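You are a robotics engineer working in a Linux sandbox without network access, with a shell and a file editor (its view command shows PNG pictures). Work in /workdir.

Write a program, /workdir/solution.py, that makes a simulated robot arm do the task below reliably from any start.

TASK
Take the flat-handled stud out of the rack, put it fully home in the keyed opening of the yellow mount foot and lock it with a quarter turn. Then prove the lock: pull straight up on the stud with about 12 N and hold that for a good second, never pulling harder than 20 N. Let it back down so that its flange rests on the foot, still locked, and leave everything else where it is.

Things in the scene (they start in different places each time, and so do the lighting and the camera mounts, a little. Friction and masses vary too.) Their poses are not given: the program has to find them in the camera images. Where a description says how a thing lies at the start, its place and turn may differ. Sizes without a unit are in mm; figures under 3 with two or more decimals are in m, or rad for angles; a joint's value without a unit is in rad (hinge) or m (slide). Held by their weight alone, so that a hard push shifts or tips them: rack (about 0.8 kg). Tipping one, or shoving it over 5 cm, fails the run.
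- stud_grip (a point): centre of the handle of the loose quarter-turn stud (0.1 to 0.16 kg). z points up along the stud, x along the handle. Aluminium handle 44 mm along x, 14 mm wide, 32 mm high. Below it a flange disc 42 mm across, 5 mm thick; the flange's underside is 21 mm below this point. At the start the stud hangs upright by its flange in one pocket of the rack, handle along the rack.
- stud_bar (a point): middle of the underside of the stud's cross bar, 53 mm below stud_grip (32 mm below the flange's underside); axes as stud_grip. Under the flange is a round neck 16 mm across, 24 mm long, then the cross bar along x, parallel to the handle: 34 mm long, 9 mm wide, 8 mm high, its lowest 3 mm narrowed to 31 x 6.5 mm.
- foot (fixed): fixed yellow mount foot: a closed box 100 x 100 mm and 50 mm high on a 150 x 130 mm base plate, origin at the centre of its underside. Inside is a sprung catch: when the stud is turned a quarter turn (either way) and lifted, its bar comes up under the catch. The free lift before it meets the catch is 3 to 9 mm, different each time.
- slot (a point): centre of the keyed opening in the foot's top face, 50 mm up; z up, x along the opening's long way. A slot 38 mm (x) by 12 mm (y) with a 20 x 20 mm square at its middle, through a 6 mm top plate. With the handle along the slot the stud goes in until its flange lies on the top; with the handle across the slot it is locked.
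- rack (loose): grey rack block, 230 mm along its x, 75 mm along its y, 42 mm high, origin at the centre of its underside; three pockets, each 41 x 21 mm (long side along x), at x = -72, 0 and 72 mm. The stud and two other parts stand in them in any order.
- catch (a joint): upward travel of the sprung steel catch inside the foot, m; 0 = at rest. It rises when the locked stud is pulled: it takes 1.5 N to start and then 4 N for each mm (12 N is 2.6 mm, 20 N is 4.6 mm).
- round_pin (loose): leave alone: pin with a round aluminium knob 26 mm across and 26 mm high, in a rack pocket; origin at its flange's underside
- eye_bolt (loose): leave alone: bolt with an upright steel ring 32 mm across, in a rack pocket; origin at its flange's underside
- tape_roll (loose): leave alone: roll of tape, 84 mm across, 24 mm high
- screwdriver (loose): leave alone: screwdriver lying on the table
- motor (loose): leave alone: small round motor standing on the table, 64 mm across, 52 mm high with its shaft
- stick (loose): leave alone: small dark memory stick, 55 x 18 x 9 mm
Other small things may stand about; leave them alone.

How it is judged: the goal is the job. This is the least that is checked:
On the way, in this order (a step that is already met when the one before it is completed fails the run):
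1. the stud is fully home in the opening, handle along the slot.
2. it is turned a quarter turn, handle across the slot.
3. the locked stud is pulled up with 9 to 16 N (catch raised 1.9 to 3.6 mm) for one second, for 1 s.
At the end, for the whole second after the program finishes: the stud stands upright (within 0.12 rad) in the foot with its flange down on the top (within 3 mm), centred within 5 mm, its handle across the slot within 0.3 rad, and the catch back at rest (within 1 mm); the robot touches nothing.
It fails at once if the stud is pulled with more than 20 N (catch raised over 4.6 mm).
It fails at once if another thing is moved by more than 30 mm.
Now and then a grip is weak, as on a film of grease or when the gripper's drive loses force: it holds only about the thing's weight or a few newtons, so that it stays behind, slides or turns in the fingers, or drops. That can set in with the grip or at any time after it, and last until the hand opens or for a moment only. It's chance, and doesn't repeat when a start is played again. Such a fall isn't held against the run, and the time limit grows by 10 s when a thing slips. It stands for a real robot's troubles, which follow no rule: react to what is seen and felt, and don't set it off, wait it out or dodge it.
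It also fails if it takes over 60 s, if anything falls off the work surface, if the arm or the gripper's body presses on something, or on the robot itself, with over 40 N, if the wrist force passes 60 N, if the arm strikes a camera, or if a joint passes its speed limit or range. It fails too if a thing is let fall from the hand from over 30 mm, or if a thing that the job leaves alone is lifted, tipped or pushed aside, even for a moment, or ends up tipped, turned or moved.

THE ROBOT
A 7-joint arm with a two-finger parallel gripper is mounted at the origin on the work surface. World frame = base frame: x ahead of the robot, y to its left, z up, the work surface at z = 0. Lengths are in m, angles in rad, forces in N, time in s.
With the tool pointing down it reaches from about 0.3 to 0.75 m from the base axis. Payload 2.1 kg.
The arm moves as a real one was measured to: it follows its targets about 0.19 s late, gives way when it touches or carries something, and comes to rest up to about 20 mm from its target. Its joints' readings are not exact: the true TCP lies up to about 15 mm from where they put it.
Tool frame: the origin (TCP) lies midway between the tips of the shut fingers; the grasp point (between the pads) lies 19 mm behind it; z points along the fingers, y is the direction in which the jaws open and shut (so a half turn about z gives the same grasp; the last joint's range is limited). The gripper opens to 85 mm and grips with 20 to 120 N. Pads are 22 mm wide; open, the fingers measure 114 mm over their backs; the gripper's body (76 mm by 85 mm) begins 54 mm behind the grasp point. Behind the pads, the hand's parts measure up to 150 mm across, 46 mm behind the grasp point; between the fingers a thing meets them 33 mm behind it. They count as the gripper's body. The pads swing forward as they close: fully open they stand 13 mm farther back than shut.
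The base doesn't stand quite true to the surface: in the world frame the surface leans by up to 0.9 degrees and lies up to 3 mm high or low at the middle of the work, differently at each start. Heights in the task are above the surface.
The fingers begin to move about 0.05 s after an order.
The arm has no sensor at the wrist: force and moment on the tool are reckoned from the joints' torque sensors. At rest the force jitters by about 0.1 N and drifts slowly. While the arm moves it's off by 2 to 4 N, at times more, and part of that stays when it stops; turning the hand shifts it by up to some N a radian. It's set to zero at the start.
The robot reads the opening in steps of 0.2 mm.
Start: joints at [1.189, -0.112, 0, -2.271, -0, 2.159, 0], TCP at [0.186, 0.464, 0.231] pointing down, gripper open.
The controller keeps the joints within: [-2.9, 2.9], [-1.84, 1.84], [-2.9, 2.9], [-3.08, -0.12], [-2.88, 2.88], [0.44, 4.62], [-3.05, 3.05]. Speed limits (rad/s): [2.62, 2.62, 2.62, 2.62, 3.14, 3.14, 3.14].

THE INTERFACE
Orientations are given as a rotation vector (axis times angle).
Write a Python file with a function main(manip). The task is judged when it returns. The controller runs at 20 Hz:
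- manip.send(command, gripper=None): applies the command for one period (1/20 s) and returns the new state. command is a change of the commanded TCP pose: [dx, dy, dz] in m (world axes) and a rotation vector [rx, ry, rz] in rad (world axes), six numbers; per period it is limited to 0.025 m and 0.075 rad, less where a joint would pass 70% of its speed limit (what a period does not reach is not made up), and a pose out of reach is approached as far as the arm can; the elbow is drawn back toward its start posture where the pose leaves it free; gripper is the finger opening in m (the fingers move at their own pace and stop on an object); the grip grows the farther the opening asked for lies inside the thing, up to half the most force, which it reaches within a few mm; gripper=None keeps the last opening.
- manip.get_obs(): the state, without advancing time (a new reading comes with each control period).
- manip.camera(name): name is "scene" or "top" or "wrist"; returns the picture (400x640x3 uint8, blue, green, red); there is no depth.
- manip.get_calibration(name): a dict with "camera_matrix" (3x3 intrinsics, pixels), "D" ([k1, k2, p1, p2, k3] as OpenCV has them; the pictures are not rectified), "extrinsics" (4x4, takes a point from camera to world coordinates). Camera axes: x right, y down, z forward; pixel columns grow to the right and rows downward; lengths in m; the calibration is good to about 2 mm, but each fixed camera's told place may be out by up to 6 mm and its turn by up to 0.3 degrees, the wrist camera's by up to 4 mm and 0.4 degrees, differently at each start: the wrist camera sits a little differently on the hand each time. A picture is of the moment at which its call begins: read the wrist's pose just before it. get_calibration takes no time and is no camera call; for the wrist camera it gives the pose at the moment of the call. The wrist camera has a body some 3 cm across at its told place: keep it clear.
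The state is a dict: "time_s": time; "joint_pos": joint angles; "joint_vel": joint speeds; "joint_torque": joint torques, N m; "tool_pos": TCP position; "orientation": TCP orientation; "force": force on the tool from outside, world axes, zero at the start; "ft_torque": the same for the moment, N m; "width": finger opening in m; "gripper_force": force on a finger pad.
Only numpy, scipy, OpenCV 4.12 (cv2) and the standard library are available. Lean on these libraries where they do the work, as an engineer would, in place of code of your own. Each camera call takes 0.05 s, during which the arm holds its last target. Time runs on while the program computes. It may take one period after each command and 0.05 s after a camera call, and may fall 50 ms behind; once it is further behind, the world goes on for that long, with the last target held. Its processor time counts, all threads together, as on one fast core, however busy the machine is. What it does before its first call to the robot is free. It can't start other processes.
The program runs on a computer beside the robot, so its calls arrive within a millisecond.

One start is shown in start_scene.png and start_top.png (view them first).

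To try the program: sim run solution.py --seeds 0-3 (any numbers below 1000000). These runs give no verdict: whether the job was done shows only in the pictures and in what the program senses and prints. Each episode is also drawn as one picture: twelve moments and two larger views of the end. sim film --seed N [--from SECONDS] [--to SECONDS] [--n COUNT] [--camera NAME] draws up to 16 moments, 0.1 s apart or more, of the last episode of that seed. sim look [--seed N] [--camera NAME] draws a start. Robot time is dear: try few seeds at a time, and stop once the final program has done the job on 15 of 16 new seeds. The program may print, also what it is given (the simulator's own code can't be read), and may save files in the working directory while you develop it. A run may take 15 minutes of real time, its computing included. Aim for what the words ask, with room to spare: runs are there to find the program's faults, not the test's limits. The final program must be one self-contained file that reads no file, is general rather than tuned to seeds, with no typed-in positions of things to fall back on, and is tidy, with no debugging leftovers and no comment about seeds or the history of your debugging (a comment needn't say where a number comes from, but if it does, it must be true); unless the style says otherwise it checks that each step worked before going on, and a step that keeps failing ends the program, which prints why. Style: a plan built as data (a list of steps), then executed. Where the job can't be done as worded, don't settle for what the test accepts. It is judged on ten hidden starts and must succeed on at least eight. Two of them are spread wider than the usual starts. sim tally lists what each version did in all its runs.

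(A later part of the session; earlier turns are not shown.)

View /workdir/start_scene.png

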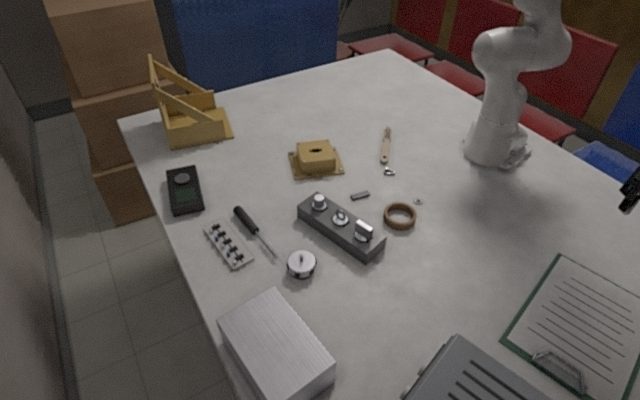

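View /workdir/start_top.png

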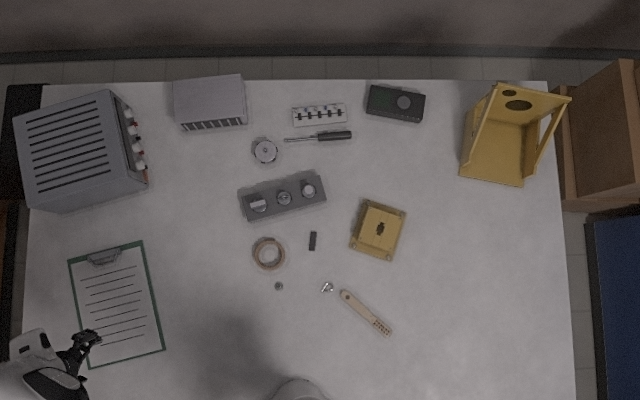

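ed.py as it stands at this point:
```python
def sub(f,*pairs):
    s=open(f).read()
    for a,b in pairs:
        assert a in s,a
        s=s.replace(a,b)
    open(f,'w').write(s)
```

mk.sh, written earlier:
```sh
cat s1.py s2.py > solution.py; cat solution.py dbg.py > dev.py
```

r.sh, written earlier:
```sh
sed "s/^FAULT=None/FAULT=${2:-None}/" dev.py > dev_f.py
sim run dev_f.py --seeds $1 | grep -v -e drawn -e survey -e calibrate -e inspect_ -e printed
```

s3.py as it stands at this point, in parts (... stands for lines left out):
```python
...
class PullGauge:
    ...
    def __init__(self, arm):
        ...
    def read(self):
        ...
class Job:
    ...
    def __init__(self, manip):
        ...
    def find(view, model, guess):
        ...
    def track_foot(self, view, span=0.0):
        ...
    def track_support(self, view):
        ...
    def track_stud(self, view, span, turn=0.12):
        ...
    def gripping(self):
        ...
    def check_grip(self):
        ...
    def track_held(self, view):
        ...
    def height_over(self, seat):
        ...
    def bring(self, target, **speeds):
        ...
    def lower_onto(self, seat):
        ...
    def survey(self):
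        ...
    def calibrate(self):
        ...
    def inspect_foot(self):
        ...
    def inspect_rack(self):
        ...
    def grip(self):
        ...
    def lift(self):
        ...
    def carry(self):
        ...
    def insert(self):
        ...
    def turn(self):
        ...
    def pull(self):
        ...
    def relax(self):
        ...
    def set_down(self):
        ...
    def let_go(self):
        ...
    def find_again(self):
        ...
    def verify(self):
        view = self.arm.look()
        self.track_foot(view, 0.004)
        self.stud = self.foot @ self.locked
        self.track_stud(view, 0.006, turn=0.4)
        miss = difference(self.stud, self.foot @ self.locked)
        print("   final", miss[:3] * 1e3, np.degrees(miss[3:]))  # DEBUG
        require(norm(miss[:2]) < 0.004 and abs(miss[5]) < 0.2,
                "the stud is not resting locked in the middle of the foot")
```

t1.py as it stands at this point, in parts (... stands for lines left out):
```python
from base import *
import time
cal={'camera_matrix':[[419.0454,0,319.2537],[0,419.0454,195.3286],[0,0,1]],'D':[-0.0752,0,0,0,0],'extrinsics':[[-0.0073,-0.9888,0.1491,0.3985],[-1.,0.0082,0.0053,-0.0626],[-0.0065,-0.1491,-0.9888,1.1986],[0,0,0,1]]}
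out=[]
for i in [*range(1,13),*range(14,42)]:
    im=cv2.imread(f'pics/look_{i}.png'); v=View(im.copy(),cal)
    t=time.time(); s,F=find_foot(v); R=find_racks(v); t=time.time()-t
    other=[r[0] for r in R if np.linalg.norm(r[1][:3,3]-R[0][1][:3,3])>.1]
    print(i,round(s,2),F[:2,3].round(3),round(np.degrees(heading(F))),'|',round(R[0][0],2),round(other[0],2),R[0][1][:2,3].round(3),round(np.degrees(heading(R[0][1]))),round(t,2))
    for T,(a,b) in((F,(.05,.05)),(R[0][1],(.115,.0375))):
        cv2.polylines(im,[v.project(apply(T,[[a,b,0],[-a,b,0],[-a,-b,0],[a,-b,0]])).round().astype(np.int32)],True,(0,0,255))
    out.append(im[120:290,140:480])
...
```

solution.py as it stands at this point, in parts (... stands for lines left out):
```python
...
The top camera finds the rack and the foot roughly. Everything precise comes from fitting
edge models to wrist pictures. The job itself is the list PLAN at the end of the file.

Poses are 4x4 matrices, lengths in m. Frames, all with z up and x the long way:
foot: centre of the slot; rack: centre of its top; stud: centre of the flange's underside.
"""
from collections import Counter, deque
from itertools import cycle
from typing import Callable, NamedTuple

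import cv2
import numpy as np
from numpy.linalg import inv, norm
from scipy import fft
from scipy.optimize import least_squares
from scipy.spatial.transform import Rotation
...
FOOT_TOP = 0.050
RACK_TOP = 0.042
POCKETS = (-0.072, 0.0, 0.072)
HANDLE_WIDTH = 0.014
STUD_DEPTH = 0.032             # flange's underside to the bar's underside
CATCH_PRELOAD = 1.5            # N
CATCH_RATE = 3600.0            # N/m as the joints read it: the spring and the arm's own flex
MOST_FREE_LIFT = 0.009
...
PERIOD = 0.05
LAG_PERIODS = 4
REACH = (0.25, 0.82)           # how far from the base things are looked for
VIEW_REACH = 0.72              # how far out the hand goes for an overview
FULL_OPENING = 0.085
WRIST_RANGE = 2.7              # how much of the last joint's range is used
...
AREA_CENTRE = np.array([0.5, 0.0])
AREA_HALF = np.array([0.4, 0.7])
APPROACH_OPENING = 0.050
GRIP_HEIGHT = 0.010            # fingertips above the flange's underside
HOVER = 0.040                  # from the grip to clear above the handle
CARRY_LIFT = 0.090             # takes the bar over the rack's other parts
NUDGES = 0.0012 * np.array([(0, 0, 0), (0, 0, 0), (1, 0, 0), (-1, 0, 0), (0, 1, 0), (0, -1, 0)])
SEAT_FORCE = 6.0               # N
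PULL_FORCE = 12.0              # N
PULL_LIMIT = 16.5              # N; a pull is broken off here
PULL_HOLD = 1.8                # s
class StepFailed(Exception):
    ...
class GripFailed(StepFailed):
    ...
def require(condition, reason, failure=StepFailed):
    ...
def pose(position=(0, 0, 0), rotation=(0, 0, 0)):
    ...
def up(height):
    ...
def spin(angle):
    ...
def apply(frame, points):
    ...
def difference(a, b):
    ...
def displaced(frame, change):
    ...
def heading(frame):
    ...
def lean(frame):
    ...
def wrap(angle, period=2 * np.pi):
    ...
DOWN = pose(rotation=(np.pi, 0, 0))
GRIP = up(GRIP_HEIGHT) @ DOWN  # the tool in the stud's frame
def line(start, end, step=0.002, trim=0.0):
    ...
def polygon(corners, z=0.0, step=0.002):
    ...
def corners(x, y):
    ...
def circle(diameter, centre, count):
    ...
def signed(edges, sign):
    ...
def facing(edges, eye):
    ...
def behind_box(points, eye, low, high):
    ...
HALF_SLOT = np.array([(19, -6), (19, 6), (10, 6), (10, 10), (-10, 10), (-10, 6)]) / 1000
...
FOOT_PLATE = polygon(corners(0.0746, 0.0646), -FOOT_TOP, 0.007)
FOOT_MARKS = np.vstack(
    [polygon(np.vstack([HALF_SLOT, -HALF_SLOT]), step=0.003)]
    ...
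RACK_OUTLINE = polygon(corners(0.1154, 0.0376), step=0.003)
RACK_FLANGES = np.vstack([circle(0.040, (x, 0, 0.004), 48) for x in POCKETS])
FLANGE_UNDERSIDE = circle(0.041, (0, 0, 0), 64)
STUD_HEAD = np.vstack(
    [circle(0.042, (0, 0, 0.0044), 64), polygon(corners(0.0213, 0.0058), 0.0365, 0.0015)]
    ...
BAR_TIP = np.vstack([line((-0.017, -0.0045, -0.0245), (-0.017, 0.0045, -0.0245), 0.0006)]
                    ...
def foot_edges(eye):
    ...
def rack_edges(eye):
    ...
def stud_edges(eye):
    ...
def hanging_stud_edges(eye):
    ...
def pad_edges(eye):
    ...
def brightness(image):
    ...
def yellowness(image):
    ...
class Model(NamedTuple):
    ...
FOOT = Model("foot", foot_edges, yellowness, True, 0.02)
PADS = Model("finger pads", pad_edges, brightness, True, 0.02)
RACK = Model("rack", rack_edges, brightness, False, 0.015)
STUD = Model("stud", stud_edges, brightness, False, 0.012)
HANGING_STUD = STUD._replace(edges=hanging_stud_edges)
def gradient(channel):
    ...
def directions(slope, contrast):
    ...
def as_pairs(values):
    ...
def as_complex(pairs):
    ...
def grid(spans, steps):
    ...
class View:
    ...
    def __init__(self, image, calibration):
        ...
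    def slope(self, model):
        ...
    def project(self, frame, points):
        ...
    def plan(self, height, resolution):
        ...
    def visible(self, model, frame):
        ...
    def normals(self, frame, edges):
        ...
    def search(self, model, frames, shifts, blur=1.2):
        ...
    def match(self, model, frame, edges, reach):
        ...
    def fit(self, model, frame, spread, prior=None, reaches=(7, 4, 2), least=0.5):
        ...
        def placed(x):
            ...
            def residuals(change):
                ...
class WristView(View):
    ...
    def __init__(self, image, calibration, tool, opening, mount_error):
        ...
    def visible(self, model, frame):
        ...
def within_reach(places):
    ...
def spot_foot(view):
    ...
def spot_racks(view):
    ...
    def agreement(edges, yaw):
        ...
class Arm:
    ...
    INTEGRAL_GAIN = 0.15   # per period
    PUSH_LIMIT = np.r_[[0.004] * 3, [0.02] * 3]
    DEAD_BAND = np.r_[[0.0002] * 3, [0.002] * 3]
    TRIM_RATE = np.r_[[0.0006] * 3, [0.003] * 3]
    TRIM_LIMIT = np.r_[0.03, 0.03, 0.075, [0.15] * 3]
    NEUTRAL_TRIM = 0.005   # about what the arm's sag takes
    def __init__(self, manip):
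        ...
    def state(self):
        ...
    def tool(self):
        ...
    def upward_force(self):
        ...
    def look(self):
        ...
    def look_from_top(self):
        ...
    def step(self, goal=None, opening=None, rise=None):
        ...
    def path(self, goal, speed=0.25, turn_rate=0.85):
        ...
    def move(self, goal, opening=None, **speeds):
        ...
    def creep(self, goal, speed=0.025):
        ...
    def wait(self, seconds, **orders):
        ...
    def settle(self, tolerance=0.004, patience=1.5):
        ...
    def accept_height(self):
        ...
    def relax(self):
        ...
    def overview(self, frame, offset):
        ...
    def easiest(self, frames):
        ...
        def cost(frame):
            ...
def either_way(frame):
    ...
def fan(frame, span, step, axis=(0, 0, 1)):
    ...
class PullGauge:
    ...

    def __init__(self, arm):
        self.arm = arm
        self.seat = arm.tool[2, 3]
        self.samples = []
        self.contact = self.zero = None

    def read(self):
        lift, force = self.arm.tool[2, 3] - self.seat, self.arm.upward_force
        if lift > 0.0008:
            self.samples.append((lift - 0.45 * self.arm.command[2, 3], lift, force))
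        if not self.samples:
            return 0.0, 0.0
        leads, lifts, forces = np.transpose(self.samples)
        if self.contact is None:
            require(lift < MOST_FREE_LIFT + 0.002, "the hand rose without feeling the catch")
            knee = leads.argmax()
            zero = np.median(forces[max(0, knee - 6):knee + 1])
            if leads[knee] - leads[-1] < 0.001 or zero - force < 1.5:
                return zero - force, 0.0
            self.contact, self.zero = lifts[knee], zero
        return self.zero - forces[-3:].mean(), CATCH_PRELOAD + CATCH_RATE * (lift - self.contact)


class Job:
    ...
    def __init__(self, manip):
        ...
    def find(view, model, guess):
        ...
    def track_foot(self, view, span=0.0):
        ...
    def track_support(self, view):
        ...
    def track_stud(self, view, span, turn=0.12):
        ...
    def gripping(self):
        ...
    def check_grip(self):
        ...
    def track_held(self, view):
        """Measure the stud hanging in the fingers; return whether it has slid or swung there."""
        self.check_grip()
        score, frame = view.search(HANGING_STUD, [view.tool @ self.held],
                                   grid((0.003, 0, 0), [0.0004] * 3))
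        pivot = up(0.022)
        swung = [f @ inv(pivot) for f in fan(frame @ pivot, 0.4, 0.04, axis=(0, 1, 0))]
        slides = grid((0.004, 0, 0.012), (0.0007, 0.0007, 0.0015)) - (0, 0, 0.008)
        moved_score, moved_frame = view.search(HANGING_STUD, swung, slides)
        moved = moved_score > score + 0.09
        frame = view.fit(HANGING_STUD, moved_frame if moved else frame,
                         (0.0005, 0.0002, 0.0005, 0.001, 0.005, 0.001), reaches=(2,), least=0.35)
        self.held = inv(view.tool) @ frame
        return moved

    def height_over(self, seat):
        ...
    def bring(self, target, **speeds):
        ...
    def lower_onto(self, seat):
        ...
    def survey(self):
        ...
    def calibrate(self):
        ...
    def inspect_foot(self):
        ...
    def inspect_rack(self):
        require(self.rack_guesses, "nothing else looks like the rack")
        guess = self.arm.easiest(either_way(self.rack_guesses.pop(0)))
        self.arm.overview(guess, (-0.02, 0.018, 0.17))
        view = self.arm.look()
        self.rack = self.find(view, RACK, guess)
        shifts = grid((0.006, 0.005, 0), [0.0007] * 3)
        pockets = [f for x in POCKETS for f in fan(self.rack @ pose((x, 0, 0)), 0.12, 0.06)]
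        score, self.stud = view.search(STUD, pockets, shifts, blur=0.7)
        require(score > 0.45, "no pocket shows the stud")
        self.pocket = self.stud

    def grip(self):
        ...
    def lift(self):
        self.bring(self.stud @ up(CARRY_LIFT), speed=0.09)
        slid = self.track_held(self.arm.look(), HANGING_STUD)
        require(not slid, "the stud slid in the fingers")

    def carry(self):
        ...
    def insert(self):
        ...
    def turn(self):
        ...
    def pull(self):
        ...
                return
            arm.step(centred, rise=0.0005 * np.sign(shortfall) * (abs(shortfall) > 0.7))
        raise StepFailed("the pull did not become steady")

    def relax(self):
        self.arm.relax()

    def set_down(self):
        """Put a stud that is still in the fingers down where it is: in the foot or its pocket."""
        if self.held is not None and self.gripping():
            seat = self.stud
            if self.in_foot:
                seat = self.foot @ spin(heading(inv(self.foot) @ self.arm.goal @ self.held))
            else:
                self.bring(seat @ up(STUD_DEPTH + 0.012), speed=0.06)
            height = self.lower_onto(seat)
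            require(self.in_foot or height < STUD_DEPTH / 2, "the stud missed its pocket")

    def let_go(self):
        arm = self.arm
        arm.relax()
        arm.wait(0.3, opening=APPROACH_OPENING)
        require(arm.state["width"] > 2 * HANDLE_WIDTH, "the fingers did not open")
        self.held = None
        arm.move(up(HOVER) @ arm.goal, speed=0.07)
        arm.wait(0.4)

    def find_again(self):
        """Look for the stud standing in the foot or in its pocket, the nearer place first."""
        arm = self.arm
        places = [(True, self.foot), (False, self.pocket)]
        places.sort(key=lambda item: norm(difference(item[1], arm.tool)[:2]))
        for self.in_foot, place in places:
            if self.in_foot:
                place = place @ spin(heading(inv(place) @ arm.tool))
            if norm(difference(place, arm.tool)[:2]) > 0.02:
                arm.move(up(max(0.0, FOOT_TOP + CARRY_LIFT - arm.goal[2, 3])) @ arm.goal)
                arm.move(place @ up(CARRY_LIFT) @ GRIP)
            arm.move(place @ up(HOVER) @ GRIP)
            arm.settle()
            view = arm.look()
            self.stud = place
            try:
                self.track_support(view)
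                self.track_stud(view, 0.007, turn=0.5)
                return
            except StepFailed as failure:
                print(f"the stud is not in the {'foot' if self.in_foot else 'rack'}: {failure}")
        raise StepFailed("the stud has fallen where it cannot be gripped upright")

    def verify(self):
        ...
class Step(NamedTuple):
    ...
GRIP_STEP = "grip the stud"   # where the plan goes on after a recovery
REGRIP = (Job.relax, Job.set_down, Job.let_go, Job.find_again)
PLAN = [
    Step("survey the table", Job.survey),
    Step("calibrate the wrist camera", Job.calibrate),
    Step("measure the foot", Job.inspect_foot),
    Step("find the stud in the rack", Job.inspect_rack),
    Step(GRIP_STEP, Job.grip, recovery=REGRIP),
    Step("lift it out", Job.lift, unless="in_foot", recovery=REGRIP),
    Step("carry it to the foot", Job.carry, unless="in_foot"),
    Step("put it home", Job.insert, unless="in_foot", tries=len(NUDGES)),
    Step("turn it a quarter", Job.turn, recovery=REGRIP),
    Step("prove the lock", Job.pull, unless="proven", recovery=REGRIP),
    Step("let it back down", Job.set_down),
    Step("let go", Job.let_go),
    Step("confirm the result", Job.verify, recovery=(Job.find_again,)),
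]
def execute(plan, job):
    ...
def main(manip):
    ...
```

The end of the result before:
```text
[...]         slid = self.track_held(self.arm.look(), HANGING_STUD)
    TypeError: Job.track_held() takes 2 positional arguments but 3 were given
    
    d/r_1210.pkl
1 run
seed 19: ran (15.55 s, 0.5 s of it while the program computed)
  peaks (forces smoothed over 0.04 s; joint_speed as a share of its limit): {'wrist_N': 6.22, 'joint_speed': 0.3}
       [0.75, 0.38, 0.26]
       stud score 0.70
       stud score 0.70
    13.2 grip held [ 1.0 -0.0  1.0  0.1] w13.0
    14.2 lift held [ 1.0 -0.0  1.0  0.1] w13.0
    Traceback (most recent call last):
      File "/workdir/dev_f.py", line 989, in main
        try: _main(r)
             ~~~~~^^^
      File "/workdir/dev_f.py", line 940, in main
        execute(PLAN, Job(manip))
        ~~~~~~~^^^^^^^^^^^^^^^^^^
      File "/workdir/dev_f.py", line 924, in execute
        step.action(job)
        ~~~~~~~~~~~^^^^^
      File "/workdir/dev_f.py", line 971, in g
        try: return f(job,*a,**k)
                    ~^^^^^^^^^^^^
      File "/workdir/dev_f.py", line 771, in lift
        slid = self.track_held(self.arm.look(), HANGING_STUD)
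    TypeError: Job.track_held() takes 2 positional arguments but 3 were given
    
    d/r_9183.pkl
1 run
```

```bash
cd /workdir; python3 - <<'E'
from ed import sub
sub('s3.py',("""        slid = self.track_held(self.arm.look(), HANGING_STUD)
        require(not slid,""","        require(not self.track_held(self.arm.look()),"),
("        frame = view.fit(HANGING_STUD,","""        if max(score, moved_score) < 0.38:
            self.held = None
            raise GripFailed("the stud is not to be seen in the fingers")
        frame = view.fit(HANGING_STUD,"""),("least=0.35","least=0.2"))
E
sh mk.sh; python3 -m pyflakes solution.py 2>&1 | head; sh r.sh 15
```

```text
seed 15: ran (35.19 s, 0.54 s of it while the program computed)
  peaks (forces smoothed over 0.04 s; joint_speed as a share of its limit): {'wrist_N': 13.39, 'joint_speed': 0.4}
       [0.46, 0.76, 0.28]
       stud score 0.64
       stud score 0.64
    13.1 grip held [-0.4 -0.0  0.8 -0.1] w13.0
       same 0.54 other 0.53 [-0.8] [-0.8 -0.5  0.0]
    14.1 lift held [-1.1 -0.0  0.6 -0.2] w13.0
    16.9 carry held [-1.1 -0.0  0.6 -0.2] rel [-1.4 -0.1 77.3  0.3  0.1 -0.7] w13.0
       same 0.61 other 0.62 [0.0] [-0.2 -0.5  2.3]
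       seat [ 0.5  1.1  0.9  0.2 -0.2  0.1]
    21.5 insert held [-0.9 -0.2  0.5 -0.3] rel [ 1.7  1.4  0.7  0.3 -0.1  0.1] w13.0
    23.8 turn held [-0.9 -0.2  0.5 -0.3] rel [ 0.8 -0.6  0.7 -0.2 -0.4 91.6] w13.0
    held the pull: 11.4 N by force, 12.7 N by catch travel
       free lift 8.3
    29.9 pull held [-0.9 -0.2  0.5 -0.3] rel [ 0.1 -0.1 12.1  0.1  0.2 89.9] w13.0
       seat [-0.1 -0.2  1.4 -0.0  0.1 -0.1]
    32.5 set_down held [-0.9 -0.2  0.5 -0.3] rel [ 0.3 -0.0  1.4 -0.1  0.0 89.9] w13.0
    33.8 let_go  w50.0
       stud score 0.60
       final [-0.3 -0.2 -0.0] [-0.0 -0.0  1.1]
    33.9 verify  w50.0
    done: the stud is locked in the foot and the lock is proven
    d/r_8352.pkl
1 run
```

```bash
cd /workdir; sh r.sh 16 "('pull',3.9,99,.0142)"; sh r.sh 17 "('lift',.3,99,.0145)"; sh r.sh 18 "('pull',3.9,.12,.0145)";  sh r.sh 19 "('insert',2.7,99,.015)"
```

```text
seed 16: ran (45.48 s, 0.53 s of it while the program computed)
  peaks (forces smoothed over 0.04 s; joint_speed as a share of its limit): {'wrist_N': 13.7, 'joint_speed': 0.43}
       [0.3, 0.24, 0.63]
       stud score 0.64
       stud score 0.67
    13.0 grip held [ 0.4 -0.0  1.5 -0.1] w13.0
       same 0.48 other 0.50 [-0.8] [-0.9  1.0  2.3]
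    14.0 lift held [-0.3 -0.0  1.6 -0.3] w13.0
    16.5 carry held [-0.3 -0.0  1.6 -0.3] rel [-1.6  0.8 82.8  0.4 -0.1  0.1] w13.0
       same 0.55 other 0.59 [0.4] [ 0.1 -2.0  2.3]
       seat [ 1.6 -0.4  0.5 -0.1 -0.1 -0.1]
    20.6 insert held [ 0.2 -0.1  1.4 -0.4] rel [ 2.5 -0.9  0.6 -0.0 -0.2 -0.2] w13.0
    22.9 turn held [ 0.2 -0.1  1.4 -0.4] rel [  0.8   0.7   0.4  -0.2  -0.2 -91.4] w13.0
    26.9 pull held [ 0.2 -0.1  1.4 -0.4] rel [ -1.3   0.6  10.7  -0.3   0.2 -89.7] w14.1
    could not prove the lock: the stud slid in the fingers
    26.9 relax held [ 0.2 -0.1  1.4 -0.4] rel [ -1.3   0.6  10.7  -0.3   0.2 -89.7] w14.1
       seat [ 0.3  0.5 -0.3 -0.1  0.0  0.1]
    29.8 set_down held [ 0.2 -0.1  1.4 -0.4] rel [  0.5  -0.2  -0.5  -0.1   0.0 -89.9] w14.1
    31.1 let_go  w50.0
       stud score 0.70
    31.6 find_again  w50.0
       stud score 0.70
       stud score 0.70
    34.9 grip held [-1.1 -0.0  1.5  0.2] w13.0
    35.4 turn held [-1.1 -0.0  1.5  0.2] rel [  1.6  -1.1   0.3  -0.1  -0.0 -89.1] w13.0
    held the pull: 12.9 N by force, 11.8 N by catch travel
       free lift 7.1
    40.4 pull held [-1.1 -0.0  1.5  0.2] rel [ -1.6   0.2  10.4  -0.3   0.0 -89.9] w13.0
       seat [-0.2  2.7  0.2  0.3  0.0 -0.1]
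    42.8 set_down held [-1.1 -0.0  1.5  0.2] rel [  2.7   0.2   0.2   0.3   0.0 -90.1] w13.0
    44.1 let_go  w50.0
       stud score 0.68
       final [2.6 0.0 0.0] [-0.0  0.0  0.5]
    44.1 verify  w50.0
    done: the stud is locked in the foot and the lock is proven
    d/r_4049.pkl
1 run
seed 17: ran (39.57 s, 0.47 s of it while the program computed)
  peaks (forces smoothed over 0.04 s; joint_speed as a share of its limit): {'wrist_N': 12.96, 'joint_speed': 0.4}
       [0.45, 0.74, 0.26]
       stud score 0.66
       stud score 0.66
    11.8 grip held [ 0.3 -0.0  1.0 -0.0] w13.0
       same 0.03 other 0.23 [0.8] [ -3.6 -16.9   2.3]
    12.9 lift  w14.6
    could not lift it out: the stud is not to be seen in the fingers
    12.9 relax  w14.6
    12.9 set_down  w14.6
    14.2 let_go  w50.0
       stud score 0.67
    16.0 find_again  w50.0
       stud score 0.68
       stud score 0.70
    19.2 grip held [0.8 0.0 0.7 0.1] w13.0
       same 0.59 other 0.57 [-0.8] [-0.8 -0.5  0.0]
    20.2 lift held [ 0.1 -0.1  0.6 -0.3] w13.0
    22.4 carry held [ 0.1 -0.1  0.6 -0.3] rel [ 0.5 -0.5 78.0  0.5 -0.0 -0.3] w13.0
       same 0.53 other 0.59 [0.8] [-1.4  2.6  2.3]
       seat [ 0.7  0.7  1.1 -0.0 -0.3 -0.2]
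    26.6 insert held [ 1.1  0.2  0.9 -0.4] rel [ 1.5  0.4  0.8  0.1 -0.3 -0.2] w13.0
    28.9 turn held [ 1.1  0.2  0.9 -0.4] rel [ 1.4  0.4  0.3 -0.1 -0.2 91.7] w13.0
    held the pull: 12.6 N by force, 11.9 N by catch travel
       free lift 6.5
    34.4 pull held [ 1.1  0.2  0.9 -0.4] rel [-0.6 -0.4  9.7  0.2  0.2 89.9] w13.0
       seat [-0.1 -0.7  0.6 -0.3 -0.0 -0.1]
    36.9 set_down held [ 1.1  0.2  0.9 -0.4] rel [ 0.8 -0.1  0.6 -0.3 -0.1 89.9] w13.0
    38.2 let_go  w50.0
       stud score 0.63
       final [ 0.3 -0.3  0.0] [-0.0 -0.0  0.2]
    38.3 verify  w50.0
    done: the stud is locked in the foot and the lock is proven
    d/r_6936.pkl
1 run
seed 18: ran (46.13 s, 0.47 s of it while the program computed)
  peaks (forces smoothed over 0.04 s; joint_speed as a share of its limit): {'wrist_N': 13.49, 'joint_speed': 0.4}
       [0.61, 0.29, 0.31]
       stud score 0.55
       stud score 0.53
    13.9 grip held [ 0.5 -0.0  1.5 -0.1] w13.0
       same 0.50 other 0.56 [-0.0] [-1.5  2.5  2.3]
    14.9 lift held [ 0.7 -0.1  1.2 -0.3] w13.0
    17.7 carry held [ 0.7 -0.1  1.2 -0.3] rel [ 0.1 -1.4 80.2 -0.3 -0.3 -0.0] w13.0
       same 0.65 other 0.64 [-0.8] [-0.8 -0.5  0.0]
       seat [ 1.0 -0.4  0.1  0.1 -0.3  0.1]
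    22.1 insert held [-0.2 -0.1  1.3 -0.3] rel [ 1.7 -1.1  0.5 -0.0 -0.3  0.1] w13.0
    24.4 turn held [-0.2 -0.1  1.3 -0.3] rel [  0.9   0.7  -0.7   0.1  -0.1 -91.5] w13.0
    28.4 pull held [-0.2 -0.1  1.3 -0.3] rel [ -0.4   0.1  12.0  -0.1   0.1 -89.9] w14.6
    could not prove the lock: the stud slid in the fingers
    28.4 relax held [-0.2 -0.1  1.3 -0.3] rel [ -0.4   0.1  12.0  -0.1   0.1 -89.9] w14.6
       seat [-0.6 -2.7 16.6 -0.3  0.2  0.1]
    29.2 set_down held [-0.2 -0.1  1.3 -0.3] rel [ -2.6   0.5  16.7  -0.3   0.1 -89.9] w12.1
    30.5 let_go  w50.0
       stud score 0.56
    31.4 find_again  w50.0
       stud score 0.51
       stud score 0.62
    34.6 grip held [-0.5 -0.0  1.7  0.2] w13.0
    35.2 turn held [-0.5 -0.0  1.7  0.2] rel [ -1.8  -0.4   0.8  -0.0  -0.0 -89.2] w13.0
    held the pull: 12.6 N by force, 11.7 N by catch travel
       free lift 7.1
    40.6 pull held [-0.5 -0.0  1.7  0.2] rel [ -0.3  -0.0  10.7  -0.2   0.0 -90.0] w13.0
       seat [-0.4  1.1  0.1  0.1 -0.0  0.1]
    43.5 set_down held [-0.5 -0.0  1.7  0.2] rel [  1.5   0.3   0.1   0.2  -0.0 -89.9] w13.0
    44.8 let_go  w50.0
       stud score 0.53
       final [ 1.2 -0.5  0.0] [-0.0  0.0  2.0]
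    44.8 verify  w50.0
    done: the stud is locked in the foot and the lock is proven
    d/r_1210.pkl
1 run
seed 19: ran (42.83 s, 0.58 s of it while the program computed)
  peaks (forces smoothed over 0.04 s; joint_speed as a share of its limit): {'wrist_N': 14.28, 'joint_speed': 0.43}
       [0.75, 0.38, 0.26]
       stud score 0.71
       stud score 0.69
    13.2 grip held [ 1.0 -0.0  1.3  0.1] w13.0
       same 0.68 other 0.69 [-1.2] [-1.3  1.0  2.3]
    14.2 lift held [-0.4 -0.1  1.3  0.1] w13.0
    16.7 carry held [-0.4 -0.1  1.3  0.1] rel [-5.4  0.8 82.8  0.4 -0.3  0.1] w13.0
       same 0.62 other 0.62 [0.4] [-0.3  1.0  0.0]
       seat [ 0.9  0.2 -2.0  0.0 -0.3 -0.1]
    21.3 insert held [ 0.2 -0.0  1.5 -0.1] rel [ 1.6 -0.4 -1.8  0.1 -0.3 -0.2] w15.0
    23.6 turn held [ 0.2 -0.0  1.5 -0.1] rel [  0.7  -0.4  -2.0   0.2  -0.1 -91.4] w15.0
    25.4 pull held [ 0.2 -0.0  1.5 -0.1] rel [ -0.4   0.8   9.4   0.1   0.3 -90.0] w15.0
    could not prove the lock: the hand rose without feeling the catch
    25.4 relax held [ 0.2 -0.0  1.5 -0.1] rel [ -0.4   0.8   9.4   0.1   0.3 -90.0] w15.0
       seat [ 0.2 -1.8 -2.1 -0.2  0.1  0.3]
    27.1 set_down held [ 0.2 -0.0  1.5 -0.1] rel [ -1.5  -0.2  -2.0  -0.2   0.1 -89.6] w15.0
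    28.4 let_go  w50.0
       stud score 0.71
    28.7 find_again  w50.0
       stud score 0.70
       stud score 0.71
    32.0 grip held [-0.4  0.0  1.1  0.2] w13.0
    32.5 turn held [-0.4  0.0  1.1  0.2] rel [ -0.1  -0.4   0.4  -0.1  -0.0 -89.2] w13.0
    held the pull: 12.7 N by force, 11.8 N by catch travel
       free lift 5.7
    37.7 pull held [-0.4  0.0  1.1  0.2] rel [ -1.2  -0.0   9.0  -0.2   0.0 -90.1] w13.0
       seat [-0.6  1.8  0.3  0.3  0.0  0.0]
    40.1 set_down held [-0.4  0.0  1.1  0.2] rel [  1.8   0.6   0.3   0.3   0.0 -90.0] w13.0
    41.4 let_go  w50.0
       stud score 0.72
       final [2.1 0.3 0.0] [-0.0 -0.0  1.9]
    41.5 verify  w50.0
    done: the stud is locked in the foot and the lock is proven
    d/r_9183.pkl
1 run
```

```bash
cd /workdir; python3 - <<'E'
from ed import sub
s=open('s3.py').read()
a=s.index("    def set_down"); b=s.index("    def let_go")
s=s[:a]+'''    def set_down(self):
        """Lower the stud into the foot or its pocket, for as long as it is in the fingers."""
        if self.held is None:
            return
        with suppress(GripFailed):
            if self.in_foot:
                self.lower_onto(self.foot @ spin(heading(inv(self.foot) @ self.arm.goal)))
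            else:
                self.bring(self.stud @ up(STUD_DEPTH + 0.012), speed=0.06)
                require(self.lower_onto(self.stud) < STUD_DEPTH / 2, "the stud missed its pocket")

'''+s[b:]
open('s3.py','w').write(s)
sub('s1.py',("from itertools","from contextlib import suppress\nfrom itertools"),
("NUDGES =","# Shifts of the aim at the slot, one for each try.\nNUDGES ="))
sub('s3.py',("score > 0.45","score > 0.51"),
("        for self.in_foot, place in places:\n            if self.in_foot:","        for in_foot, place in places:\n            if in_foot:"),
("            self.stud = place\n","            self.stud, self.in_foot = place, in_foot\n"),
('''        print("   final", miss[:3] * 1e3, np.degrees(miss[3:]))  # DEBUG
''','''        print(f"the stud rests {norm(miss[:2]) * 1000:.1f} mm from the slot's centre,"
              f" {abs(miss[5]):.2f} rad from straight across")
'''),
("    def read(self):\n",'    def read(self):\n        """Take one sample; return the pull as felt and as the spring\'s travel gives it."""\n'))
E
sh mk.sh; for s in $(seq 500 559); do sim look --seed $s --camera top >/dev/null; done
cat > t1.py <<'E'
from solution import *
cal={'camera_matrix':[[419.0454,0,319.2537],[0,419.0454,195.3286],[0,0,1]],'D':[-0.0752,0,0,0,0],'extrinsics':[[-0.0073,-0.9888,0.1491,0.3985],[-1.,0.0082,0.0053,-0.0626],[-0.0065,-0.1491,-0.9888,1.1986],[0,0,0,1]]}
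out=[]
for i in [*range(1,13),*range(14,102)]:
    im=cv2.imread(f'pics/look_{i}.png'); v=View(im.copy(),cal)
    try: F=spot_foot(v)
    except StepFailed as e: print(i,e); F=np.eye(4)
    R=spot_racks(v)[0]
    for T,(a,b) in((F,(.05,.025)),(R,(.115,.0375))):
        p=v.project(T,[[a,b,0],[-a,b,0],[-a,-b,0],[a,-b,0]]); cv2.polylines(im,[np.c_[p.real,p.imag].round().astype(np.int32)],True,(0,0,255),2)
    out.append(cv2.resize(im[120:290,130:500],None,fx=.62,fy=.62,interpolation=cv2.INTER_AREA))
out+=[out[0]*0]*4
cv2.imwrite('m.png',np.vstack([np.hstack(out[i:i+8]) for i in range(0,104,8)]))
E
python3 t1.py; awk 'length>100' solution.py; sed -n '/the arm$/,$p' solution.py
```

View /workdir/m.png

```text
        self.stud = view.fit(STUD, frame, (0.002, 0.002, 1e-5, 1e-4, 1e-4, 0.05), reaches=(2, 2), least=0.45)
# ---------------------------------------------------------------- the arm

class Arm:
    """Leads the measured tool pose to a goal; a PI loop takes up sag and joint friction."""

    INTEGRAL_GAIN = 0.15   # per period
    PUSH_LIMIT = np.r_[[0.004] * 3, [0.02] * 3]
    DEAD_BAND = np.r_[[0.0002] * 3, [0.002] * 3]
    TRIM_RATE = np.r_[[0.0006] * 3, [0.003] * 3]
    TRIM_LIMIT = np.r_[0.03, 0.03, 0.075, [0.15] * 3]
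    NEUTRAL_TRIM = 0.005   # about what the arm's sag takes

    def __init__(self, manip):
        self.manip = manip
        self.command = self.goal = self.tool
        self.goals = deque([self.goal] * LAG_PERIODS, LAG_PERIODS)
        self.trim = np.zeros(6)
        self.mount_error = np.zeros(3)

    @property
    def state(self):
        return self.manip.get_obs()

    @property
    def tool(self):
        state = self.state
        return pose(state["tool_pos"], state["orientation"])

    @property
    def upward_force(self):
        return self.state["force"][2]

    def look(self):
        tool, opening = self.tool, self.state["width"]
        calibration = self.manip.get_calibration("wrist")
        return WristView(self.manip.camera("wrist"), calibration, tool, opening, self.mount_error)

    def look_from_top(self):
        return View(self.manip.camera("top"), self.manip.get_calibration("top"))

    def step(self, goal=None, opening=None, rise=None):
        """One period. With rise given the height is not regulated: its command shifts by rise."""
        if goal is not None:
            self.goal = goal if rise is None else up(self.goal[2, 3] - goal[2, 3]) @ goal
        error = difference(self.goals[0], self.tool)
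        error -= np.clip(error, -self.DEAD_BAND, self.DEAD_BAND)
        correction = np.clip(self.INTEGRAL_GAIN * error, -self.TRIM_RATE, self.TRIM_RATE)
        if rise is not None:
            correction[2] = rise
        self.trim = np.clip(self.trim + correction, -self.TRIM_LIMIT, self.TRIM_LIMIT)
        # Friction is worst along the radius; across it a high gain makes the base joint ring.
        radial = self.goal[:2, 3] / norm(self.goal[:2, 3])
        push = np.r_[0.15 * error[:2] + 0.85 * radial * (radial @ error[:2]), 0, 0.5 * error[3:]]
        push = np.clip(push, -self.PUSH_LIMIT, self.PUSH_LIMIT)
        command = displaced(self.goal, self.trim + push)
        self.manip.send(difference(command, self.command), opening)
        self.command = command
        self.goals.append(self.goal)

    def path(self, goal, speed=0.25, turn_rate=0.85):
        """The poses, one a period, of a smooth move at these mean speeds."""
        start, change = self.goal, difference(goal, self.goal)
        distance = norm(change[:3])
        duration = max(distance / speed, norm(change[3:]) / turn_rate, 2 * np.sqrt(distance))
        count = int(duration / PERIOD) + 1
        return [displaced(start, change * (1 - np.cos(np.pi * k / count)) / 2)
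                for k in range(1, count + 1)]

    def move(self, goal, opening=None, **speeds):
        for waypoint in self.path(goal, **speeds):
            self.step(waypoint, opening)

    def creep(self, goal, speed=0.025):
        """Move at a steady speed: sliding joints follow better than ones that start and stop."""
        start, change = self.goal, difference(goal, self.goal)
        count = int(max(norm(change[:3]) / speed, norm(change[3:]) / 0.5) / PERIOD) + 1
        unloaded = self.upward_force
        for k in range(1, count + 1):
            self.step(displaced(start, change * k / count))
            require(self.upward_force < unloaded + 12, "the hand met something on its way")

    def wait(self, seconds, **orders):
        for _ in range(round(seconds / PERIOD)):
            self.step(**orders)

    def settle(self, tolerance=0.004, patience=1.5):
        """Wait until the tool is nearly still at its goal."""
        for _ in range(round(patience / PERIOD)):
            before = self.tool
            self.step()
            miss = difference(self.goal, self.tool)
            if (norm(miss[:3]) < tolerance and norm(miss[3:]) < 15 * tolerance
                    and norm(difference(before, self.tool)[:3]) < tolerance / 8):
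                return
        require(norm(miss[:3]) < 0.01, "the arm did not reach its goal")

    def accept_height(self):
        """Make the present height the goal's, without changing the command."""
        shift = self.tool[2, 3] - self.goal[2, 3]
        self.goal = up(shift) @ self.goal
        self.goals.extend([self.goal] * LAG_PERIODS)
        self.trim[2] -= shift

    def relax(self):
        """Stay at the present height, neither pressing nor pulling."""
        self.accept_height()
        self.trim[2] = self.NEUTRAL_TRIM

    def overview(self, frame, offset):
        """Go with open fingers to look down on frame from offset."""
        goal = frame @ pose(offset) @ DOWN
        goal[:2, 3] *= min(1.0, VIEW_REACH / norm(goal[:2, 3]))
        self.move(goal, FULL_OPENING)
        self.settle()

    def easiest(self, frames):
        """Of frames to point the tool down on, the one that keeps the wrist in its range
        and the camera, which sits on the tool's -x side, toward the robot's front."""
        joint, tool = self.state["joint_pos"][6], self.tool

        def cost(frame):
            swing = np.angle(complex(*frame[:2, 3]) / complex(*tool[:2, 3]))
            wrist = joint + swing - wrap(heading(frame) - heading(tool))
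            camera = apply(frame, (-0.07, 0, 0))[:2]
            return abs(wrist) > WRIST_RANGE, norm(camera - (REACH[0], 0))

        return min(frames, key=cost)


def either_way(frame):
    return [frame, frame @ spin(np.pi)]


def fan(frame, span, step, axis=(0, 0, 1)):
    return [frame @ pose(rotation=angle * np.array(axis)) for angle in grid([span], [step])]


# ---------------------------------------------------------------- the job

class PullGauge:
    """The pull on the catch while the hand rises, by force and by the catch's travel.

    The hand follows its command freely until the bar meets the catch and hardly at all after.
    That knee gives both the travel's zero and a fresh zero for the drifting force reading.
    """

    def __init__(self, arm):
        self.arm = arm
        self.seat = arm.tool[2, 3]
        self.samples = []
        self.contact = self.zero = None

    def read(self):
        """Take one sample; return the pull as felt and as the spring's travel gives it."""
        lift, force = self.arm.tool[2, 3] - self.seat, self.arm.upward_force
        if lift > 0.0008:
            self.samples.append((lift - 0.45 * self.arm.command[2, 3], lift, force))
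        if not self.samples:
            return 0.0, 0.0
        leads, lifts, forces = np.transpose(self.samples)
        if self.contact is None:
            require(lift < MOST_FREE_LIFT + 0.002, "the hand rose without feeling the catch")
            knee = leads.argmax()
            zero = np.median(forces[max(0, knee - 6):knee + 1])
            if leads[knee] - leads[-1] < 0.001 or zero - force < 1.5:
                return zero - force, 0.0
            self.contact, self.zero = lifts[knee], zero
        return self.zero - forces[-3:].mean(), CATCH_PRELOAD + CATCH_RATE * (lift - self.contact)


class Job:
    """The actions of the job and what they have learnt about the scene."""

    def __init__(self, manip):
        self.arm = Arm(manip)
        self.rack_guesses = []
        self.nudges = cycle(NUDGES)
        self.foot = self.rack = self.pocket = None
        self.stud = None        # its world pose when last seen standing free
        self.held = None        # its pose in the tool frame while gripped
        self.locked = None      # its locked pose in the foot's frame
        self.unloaded = 0.0     # the force reading with no contact
        self.in_foot = self.proven = False

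    # Measuring.

    @staticmethod
    def find(view, model, guess):
        shifts = grid((0.036, 0.036, 0.008), (0.003, 0.003, 0.008))
        _, frame = view.search(model, fan(guess, 0.12, 0.03), shifts, blur=2.5)
        return view.fit(model, frame, (0.01, 0.01, 0.01, 0.01, 0.01, 0.05))

    def track_foot(self, view, span=0.0):
        frame = self.foot
        if span:
            _, frame = view.search(FOOT, [frame], grid([span] * 3, (0.002, 0.002, 0.004)), 2.5)
        self.foot = view.fit(FOOT, frame, (0.004, 0.004, 0.004, 0.001, 0.001, 0.02), least=0.4)

    def track_support(self, view):
        """Measure what the stud stands on, and move the stud's pose along with it."""
        if self.in_foot:
            place = inv(self.foot) @ self.stud
            self.track_foot(view, 0.008)
            self.stud = self.foot @ place
        else:
            place = inv(self.rack) @ self.stud
            _, frame = view.search(RACK, [self.rack], grid((0.004, 0.004, 0), [0.0007] * 3))
            self.rack = view.fit(RACK, frame, (0.002, 0.002, 0.0012, 0.001, 0.001, 0.01),
                                 reaches=(3, 2), least=0.2)
            self.stud = self.rack @ place

    def track_stud(self, view, span, turn=0.12):
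        """Measure the standing stud; its height and lean are those of what it stands on."""
        shifts = grid((span, span, 0), [0.0006] * 3)
        score, frame = view.search(STUD, fan(self.stud, turn, 0.04), shifts)
        require(score > 0.38, "no upright stud is to be seen")
        self.stud = view.fit(STUD, frame, (0.002, 0.002, 1e-5, 1e-4, 1e-4, 0.05), reaches=(2, 2), least=0.45)

    def gripping(self):
        return abs(self.arm.state["width"] - HANDLE_WIDTH) < 0.004

    def check_grip(self):
        require(self.gripping(), "the stud is not in the fingers", GripFailed)

    def track_held(self, view):
        """Measure the stud hanging in the fingers; return whether it has slid or swung there."""
        self.check_grip()
        score, frame = view.search(HANGING_STUD, [view.tool @ self.held],
                                   grid((0.003, 0, 0), [0.0004] * 3))
        pivot = up(0.022)
        swung = [f @ inv(pivot) for f in fan(frame @ pivot, 0.4, 0.04, axis=(0, 1, 0))]
        slides = grid((0.004, 0, 0.012), (0.0007, 0.0007, 0.0015)) - (0, 0, 0.008)
        moved_score, moved_frame = view.search(HANGING_STUD, swung, slides)
        moved = moved_score > score + 0.09
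        if max(score, moved_score) < 0.38:
            self.held = None
            raise GripFailed("the stud is not to be seen in the fingers")
        frame = view.fit(HANGING_STUD, moved_frame if moved else frame,
                         (0.0005, 0.0002, 0.0005, 0.001, 0.005, 0.001), reaches=(2,), least=0.2)
        self.held = inv(view.tool) @ frame
        return moved

    def height_over(self, seat):
        return (inv(seat) @ self.arm.tool @ self.held)[2, 3]

    # Moves with the stud in hand.

    def bring(self, target, **speeds):
        for waypoint in self.arm.path(target @ inv(self.held), **speeds):
            self.arm.step(waypoint)
            self.check_grip()

    def lower_onto(self, seat):
        """Lower the stud over seat until it stops; return the flange's height there."""
        arm = self.arm
        heights = deque(maxlen=5)
        for _ in range(round(7 / PERIOD)):
            self.check_grip()
            heights.append(self.height_over(seat))
            force = arm.upward_force - self.unloaded
            still = len(heights) == heights.maxlen and np.ptp(heights) < 0.0006
            if still and force > 0.7 * SEAT_FORCE:
                arm.wait(0.3, rise=0.0015)   # take the pressure off again
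                arm.accept_height()
                return heights[-1]
            rise = np.clip(0.0003 * (force - SEAT_FORCE), -0.0011, 0.0011)
            arm.step(seat @ inv(self.held), rise=rise)
        arm.relax()
        raise StepFailed("the stud did not come to rest")

    # The actions of the plan.

    def survey(self):
        view = self.arm.look_from_top()
        self.foot = self.arm.easiest(either_way(spot_foot(view)))
        self.rack_guesses = spot_racks(view)

    def calibrate(self):
        """From above the foot, find the wrist camera's mounting error from the finger pads."""
        self.arm.overview(self.foot, (0.005, 0.01, 0.11))
        view = self.arm.look()
        _, frame = view.search(PADS, [view.tool], grid([0.007] * 3, [0.001] * 3))
        frame = view.fit(PADS, frame, [0.004] * 3 + [1e-4] * 3, reaches=(4, 2))
        self.arm.mount_error += (inv(view.tool) @ frame)[:3, 3]

    def inspect_foot(self):
        self.foot = self.find(self.arm.look(), FOOT, self.foot)

    def inspect_rack(self):
        require(self.rack_guesses, "nothing else looks like the rack")
        guess = self.arm.easiest(either_way(self.rack_guesses.pop(0)))
        self.arm.overview(guess, (-0.02, 0.018, 0.17))
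        view = self.arm.look()
        self.rack = self.find(view, RACK, guess)
        shifts = grid((0.006, 0.005, 0), [0.0007] * 3)
        pockets = [f for x in POCKETS for f in fan(self.rack @ pose((x, 0, 0)), 0.12, 0.06)]
        score, self.stud = view.search(STUD, pockets, shifts, blur=0.7)
        require(score > 0.51, "no pocket shows the stud")
        self.pocket = self.stud

    def grip(self):
        arm = self.arm
        arm.move(self.stud @ up(HOVER) @ GRIP, APPROACH_OPENING)
        arm.settle()
        view = arm.look()
        self.track_support(view)
        self.track_stud(view, 0.006)
        arm.creep(self.stud @ GRIP)
        arm.settle(0.0015, patience=0.8)
        view = arm.look()
        self.track_support(view)
        self.track_stud(view, 0.005)
        arm.wait(0.25, opening=0.0)
        tool = arm.tool
        arm.wait(0.3)
        self.check_grip()
        # The jaws centre and square the handle, and leave the rest of its pose as it was.
        x, _, z, _, pitch, _ = difference(GRIP @ inv(tool) @ self.stud, np.eye(4))
        self.held = inv(GRIP) @ pose((x, 0, z), (0, pitch, 0))
        self.unloaded = arm.upward_force

    def lift(self):
        self.bring(self.stud @ up(CARRY_LIFT), speed=0.09)
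        require(not self.track_held(self.arm.look()), "the stud slid in the fingers")

    def carry(self):
        self.foot = self.arm.easiest(either_way(self.foot))
        self.bring(self.foot @ up(CARRY_LIFT + RACK_TOP - FOOT_TOP))

    def insert(self):
        """A snagged bar does not slide under load, so each new try lifts it and aims afresh."""
        arm = self.arm
        self.bring(self.foot @ up(STUD_DEPTH + 0.018))
        arm.settle(0.006)
        view = arm.look()
        self.track_foot(view, 0.012)
        self.track_held(view)
        aim = self.foot @ pose(next(self.nudges))
        arm.creep(aim @ up(STUD_DEPTH + 0.008) @ inv(self.held), 0.022)
        self.unloaded = arm.upward_force
        self.lower_onto(aim)
        self.track_foot(arm.look())
        height = self.height_over(self.foot)
        require(height < 0.004, f"the flange stopped {height * 1000:.0f} mm above the foot")
        self.in_foot = True

    def turn(self):
        arm = self.arm
        across = either_way(self.foot @ spin(np.pi / 2))
        near = [f for f in across if abs(wrap(heading(f) - heading(arm.tool))) < 1.9]
        self.locked = inv(self.foot) @ arm.easiest(near)
        for waypoint in arm.path(self.foot @ self.locked @ inv(self.held)):
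            arm.step(waypoint, rise=0)
        arm.wait(0.4, rise=0)
        view = arm.look()
        self.track_foot(view, 0.004)
        self.check_grip()
        miss = difference(view.tool @ self.held, self.foot @ self.locked)
        require(norm(miss[3:]) < 0.1, "the handle is not across the slot")

    def pull(self):
        arm = self.arm
        gauge = PullGauge(arm)
        centred = self.foot @ self.locked @ inv(self.held)
        steady = 0.0
        for _ in range(round(12 / PERIOD)):
            felt, sprung = gauge.read()
            self.unloaded = self.unloaded if gauge.zero is None else gauge.zero
            self.check_grip()
            require(sprung - felt < 4.5, "the stud slid in the fingers")
            require(max(felt, sprung) < PULL_LIMIT, "the pull grew too strong")
            shortfall = PULL_FORCE - (felt + sprung) / 2
            steady = steady + PERIOD if abs(shortfall) < 1.5 else 0.0
            if steady >= PULL_HOLD:
                print(f"held the pull: {felt:.1f} N by force, {sprung:.1f} N by catch travel")
                self.proven = True
                return
            arm.step(centred, rise=0.0005 * np.sign(shortfall) * (abs(shortfall) > 0.7))
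        raise StepFailed("the pull did not become steady")

    def relax(self):
        self.arm.relax()

    def set_down(self):
        """Lower the stud into the foot or its pocket, for as long as it is in the fingers."""
        if self.held is None:
            return
        with suppress(GripFailed):
            if self.in_foot:
                self.lower_onto(self.foot @ spin(heading(inv(self.foot) @ self.arm.goal)))
            else:
                self.bring(self.stud @ up(STUD_DEPTH + 0.012), speed=0.06)
                require(self.lower_onto(self.stud) < STUD_DEPTH / 2, "the stud missed its pocket")

    def let_go(self):
        arm = self.arm
        arm.relax()
        arm.wait(0.3, opening=APPROACH_OPENING)
        require(arm.state["width"] > 2 * HANDLE_WIDTH, "the fingers did not open")
        self.held = None
        arm.move(up(HOVER) @ arm.goal, speed=0.07)
        arm.wait(0.4)

    def find_again(self):
        """Look for the stud standing in the foot or in its pocket, the nearer place first."""
        arm = self.arm
        places = [(True, self.foot), (False, self.pocket)]
        places.sort(key=lambda item: norm(difference(item[1], arm.tool)[:2]))
        for in_foot, place in places:
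            if in_foot:
                place = place @ spin(heading(inv(place) @ arm.tool))
            if norm(difference(place, arm.tool)[:2]) > 0.02:
                arm.move(up(max(0.0, FOOT_TOP + CARRY_LIFT - arm.goal[2, 3])) @ arm.goal)
                arm.move(place @ up(CARRY_LIFT) @ GRIP)
            arm.move(place @ up(HOVER) @ GRIP)
            arm.settle()
            view = arm.look()
            self.stud, self.in_foot = place, in_foot
            try:
                self.track_support(view)
                self.track_stud(view, 0.007, turn=0.5)
                return
            except StepFailed as failure:
                print(f"the stud is not in the {'foot' if self.in_foot else 'rack'}: {failure}")
        raise StepFailed("the stud has fallen where it cannot be gripped upright")

    def verify(self):
        view = self.arm.look()
        self.track_foot(view, 0.004)
        self.stud = self.foot @ self.locked
        self.track_stud(view, 0.006, turn=0.4)
        miss = difference(self.stud, self.foot @ self.locked)
        print(f"the stud rests {norm(miss[:2]) * 1000:.1f} mm from the slot's centre,"
              f" {abs(miss[5]):.2f} rad from straight across")
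        require(norm(miss[:2]) < 0.004 and abs(miss[5]) < 0.2,
                "the stud is not resting locked in the middle of the foot")


# ---------------------------------------------------------------- the plan

class Step(NamedTuple):
    name: str
    action: Callable
    unless: str = ""       # the Job flag that makes the step needless
    recovery: tuple = ()   # actions that follow a failure; without any the step is repeated
    tries: int = 3


GRIP_STEP = "grip the stud"   # where the plan goes on after a recovery
REGRIP = (Job.relax, Job.set_down, Job.let_go, Job.find_again)
PLAN = [
    Step("survey the table", Job.survey),
    Step("calibrate the wrist camera", Job.calibrate),
    Step("measure the foot", Job.inspect_foot),
    Step("find the stud in the rack", Job.inspect_rack),
    Step(GRIP_STEP, Job.grip, recovery=REGRIP),
    Step("lift it out", Job.lift, unless="in_foot", recovery=REGRIP),
    Step("carry it to the foot", Job.carry, unless="in_foot"),
    Step("put it home", Job.insert, unless="in_foot", tries=len(NUDGES)),
    Step("turn it a quarter", Job.turn, recovery=REGRIP),
    Step("prove the lock", Job.pull, unless="proven", recovery=REGRIP),
    Step("let it back down", Job.set_down),
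    Step("let go", Job.let_go),
    Step("confirm the result", Job.verify, recovery=(Job.find_again,)),
]


def execute(plan, job):
    names = [step.name for step in plan]
    failures = Counter()
    index = 0
    while index < len(plan):
        step = plan[index]
        try:
            if not (step.unless and getattr(job, step.unless)):
                step.action(job)
            index += 1
        except StepFailed as failure:
            print(f"could not {step.name}: {failure}")
            failures[step.name] += 1
            require(failures[step.name] < step.tries, f"'{step.name}' failed {step.tries} times")
            recovery = REGRIP if isinstance(failure, GripFailed) else step.recovery
            for action in recovery:
                action(job)
            if recovery:
                index = names.index(GRIP_STEP)


def main(manip):
    cv2.setNumThreads(1)
    try:
        execute(PLAN, Job(manip))
        print("done: the stud is locked in the foot and the lock is proven")
    except StepFailed as failure:
        print(f"giving up: {failure}")
```

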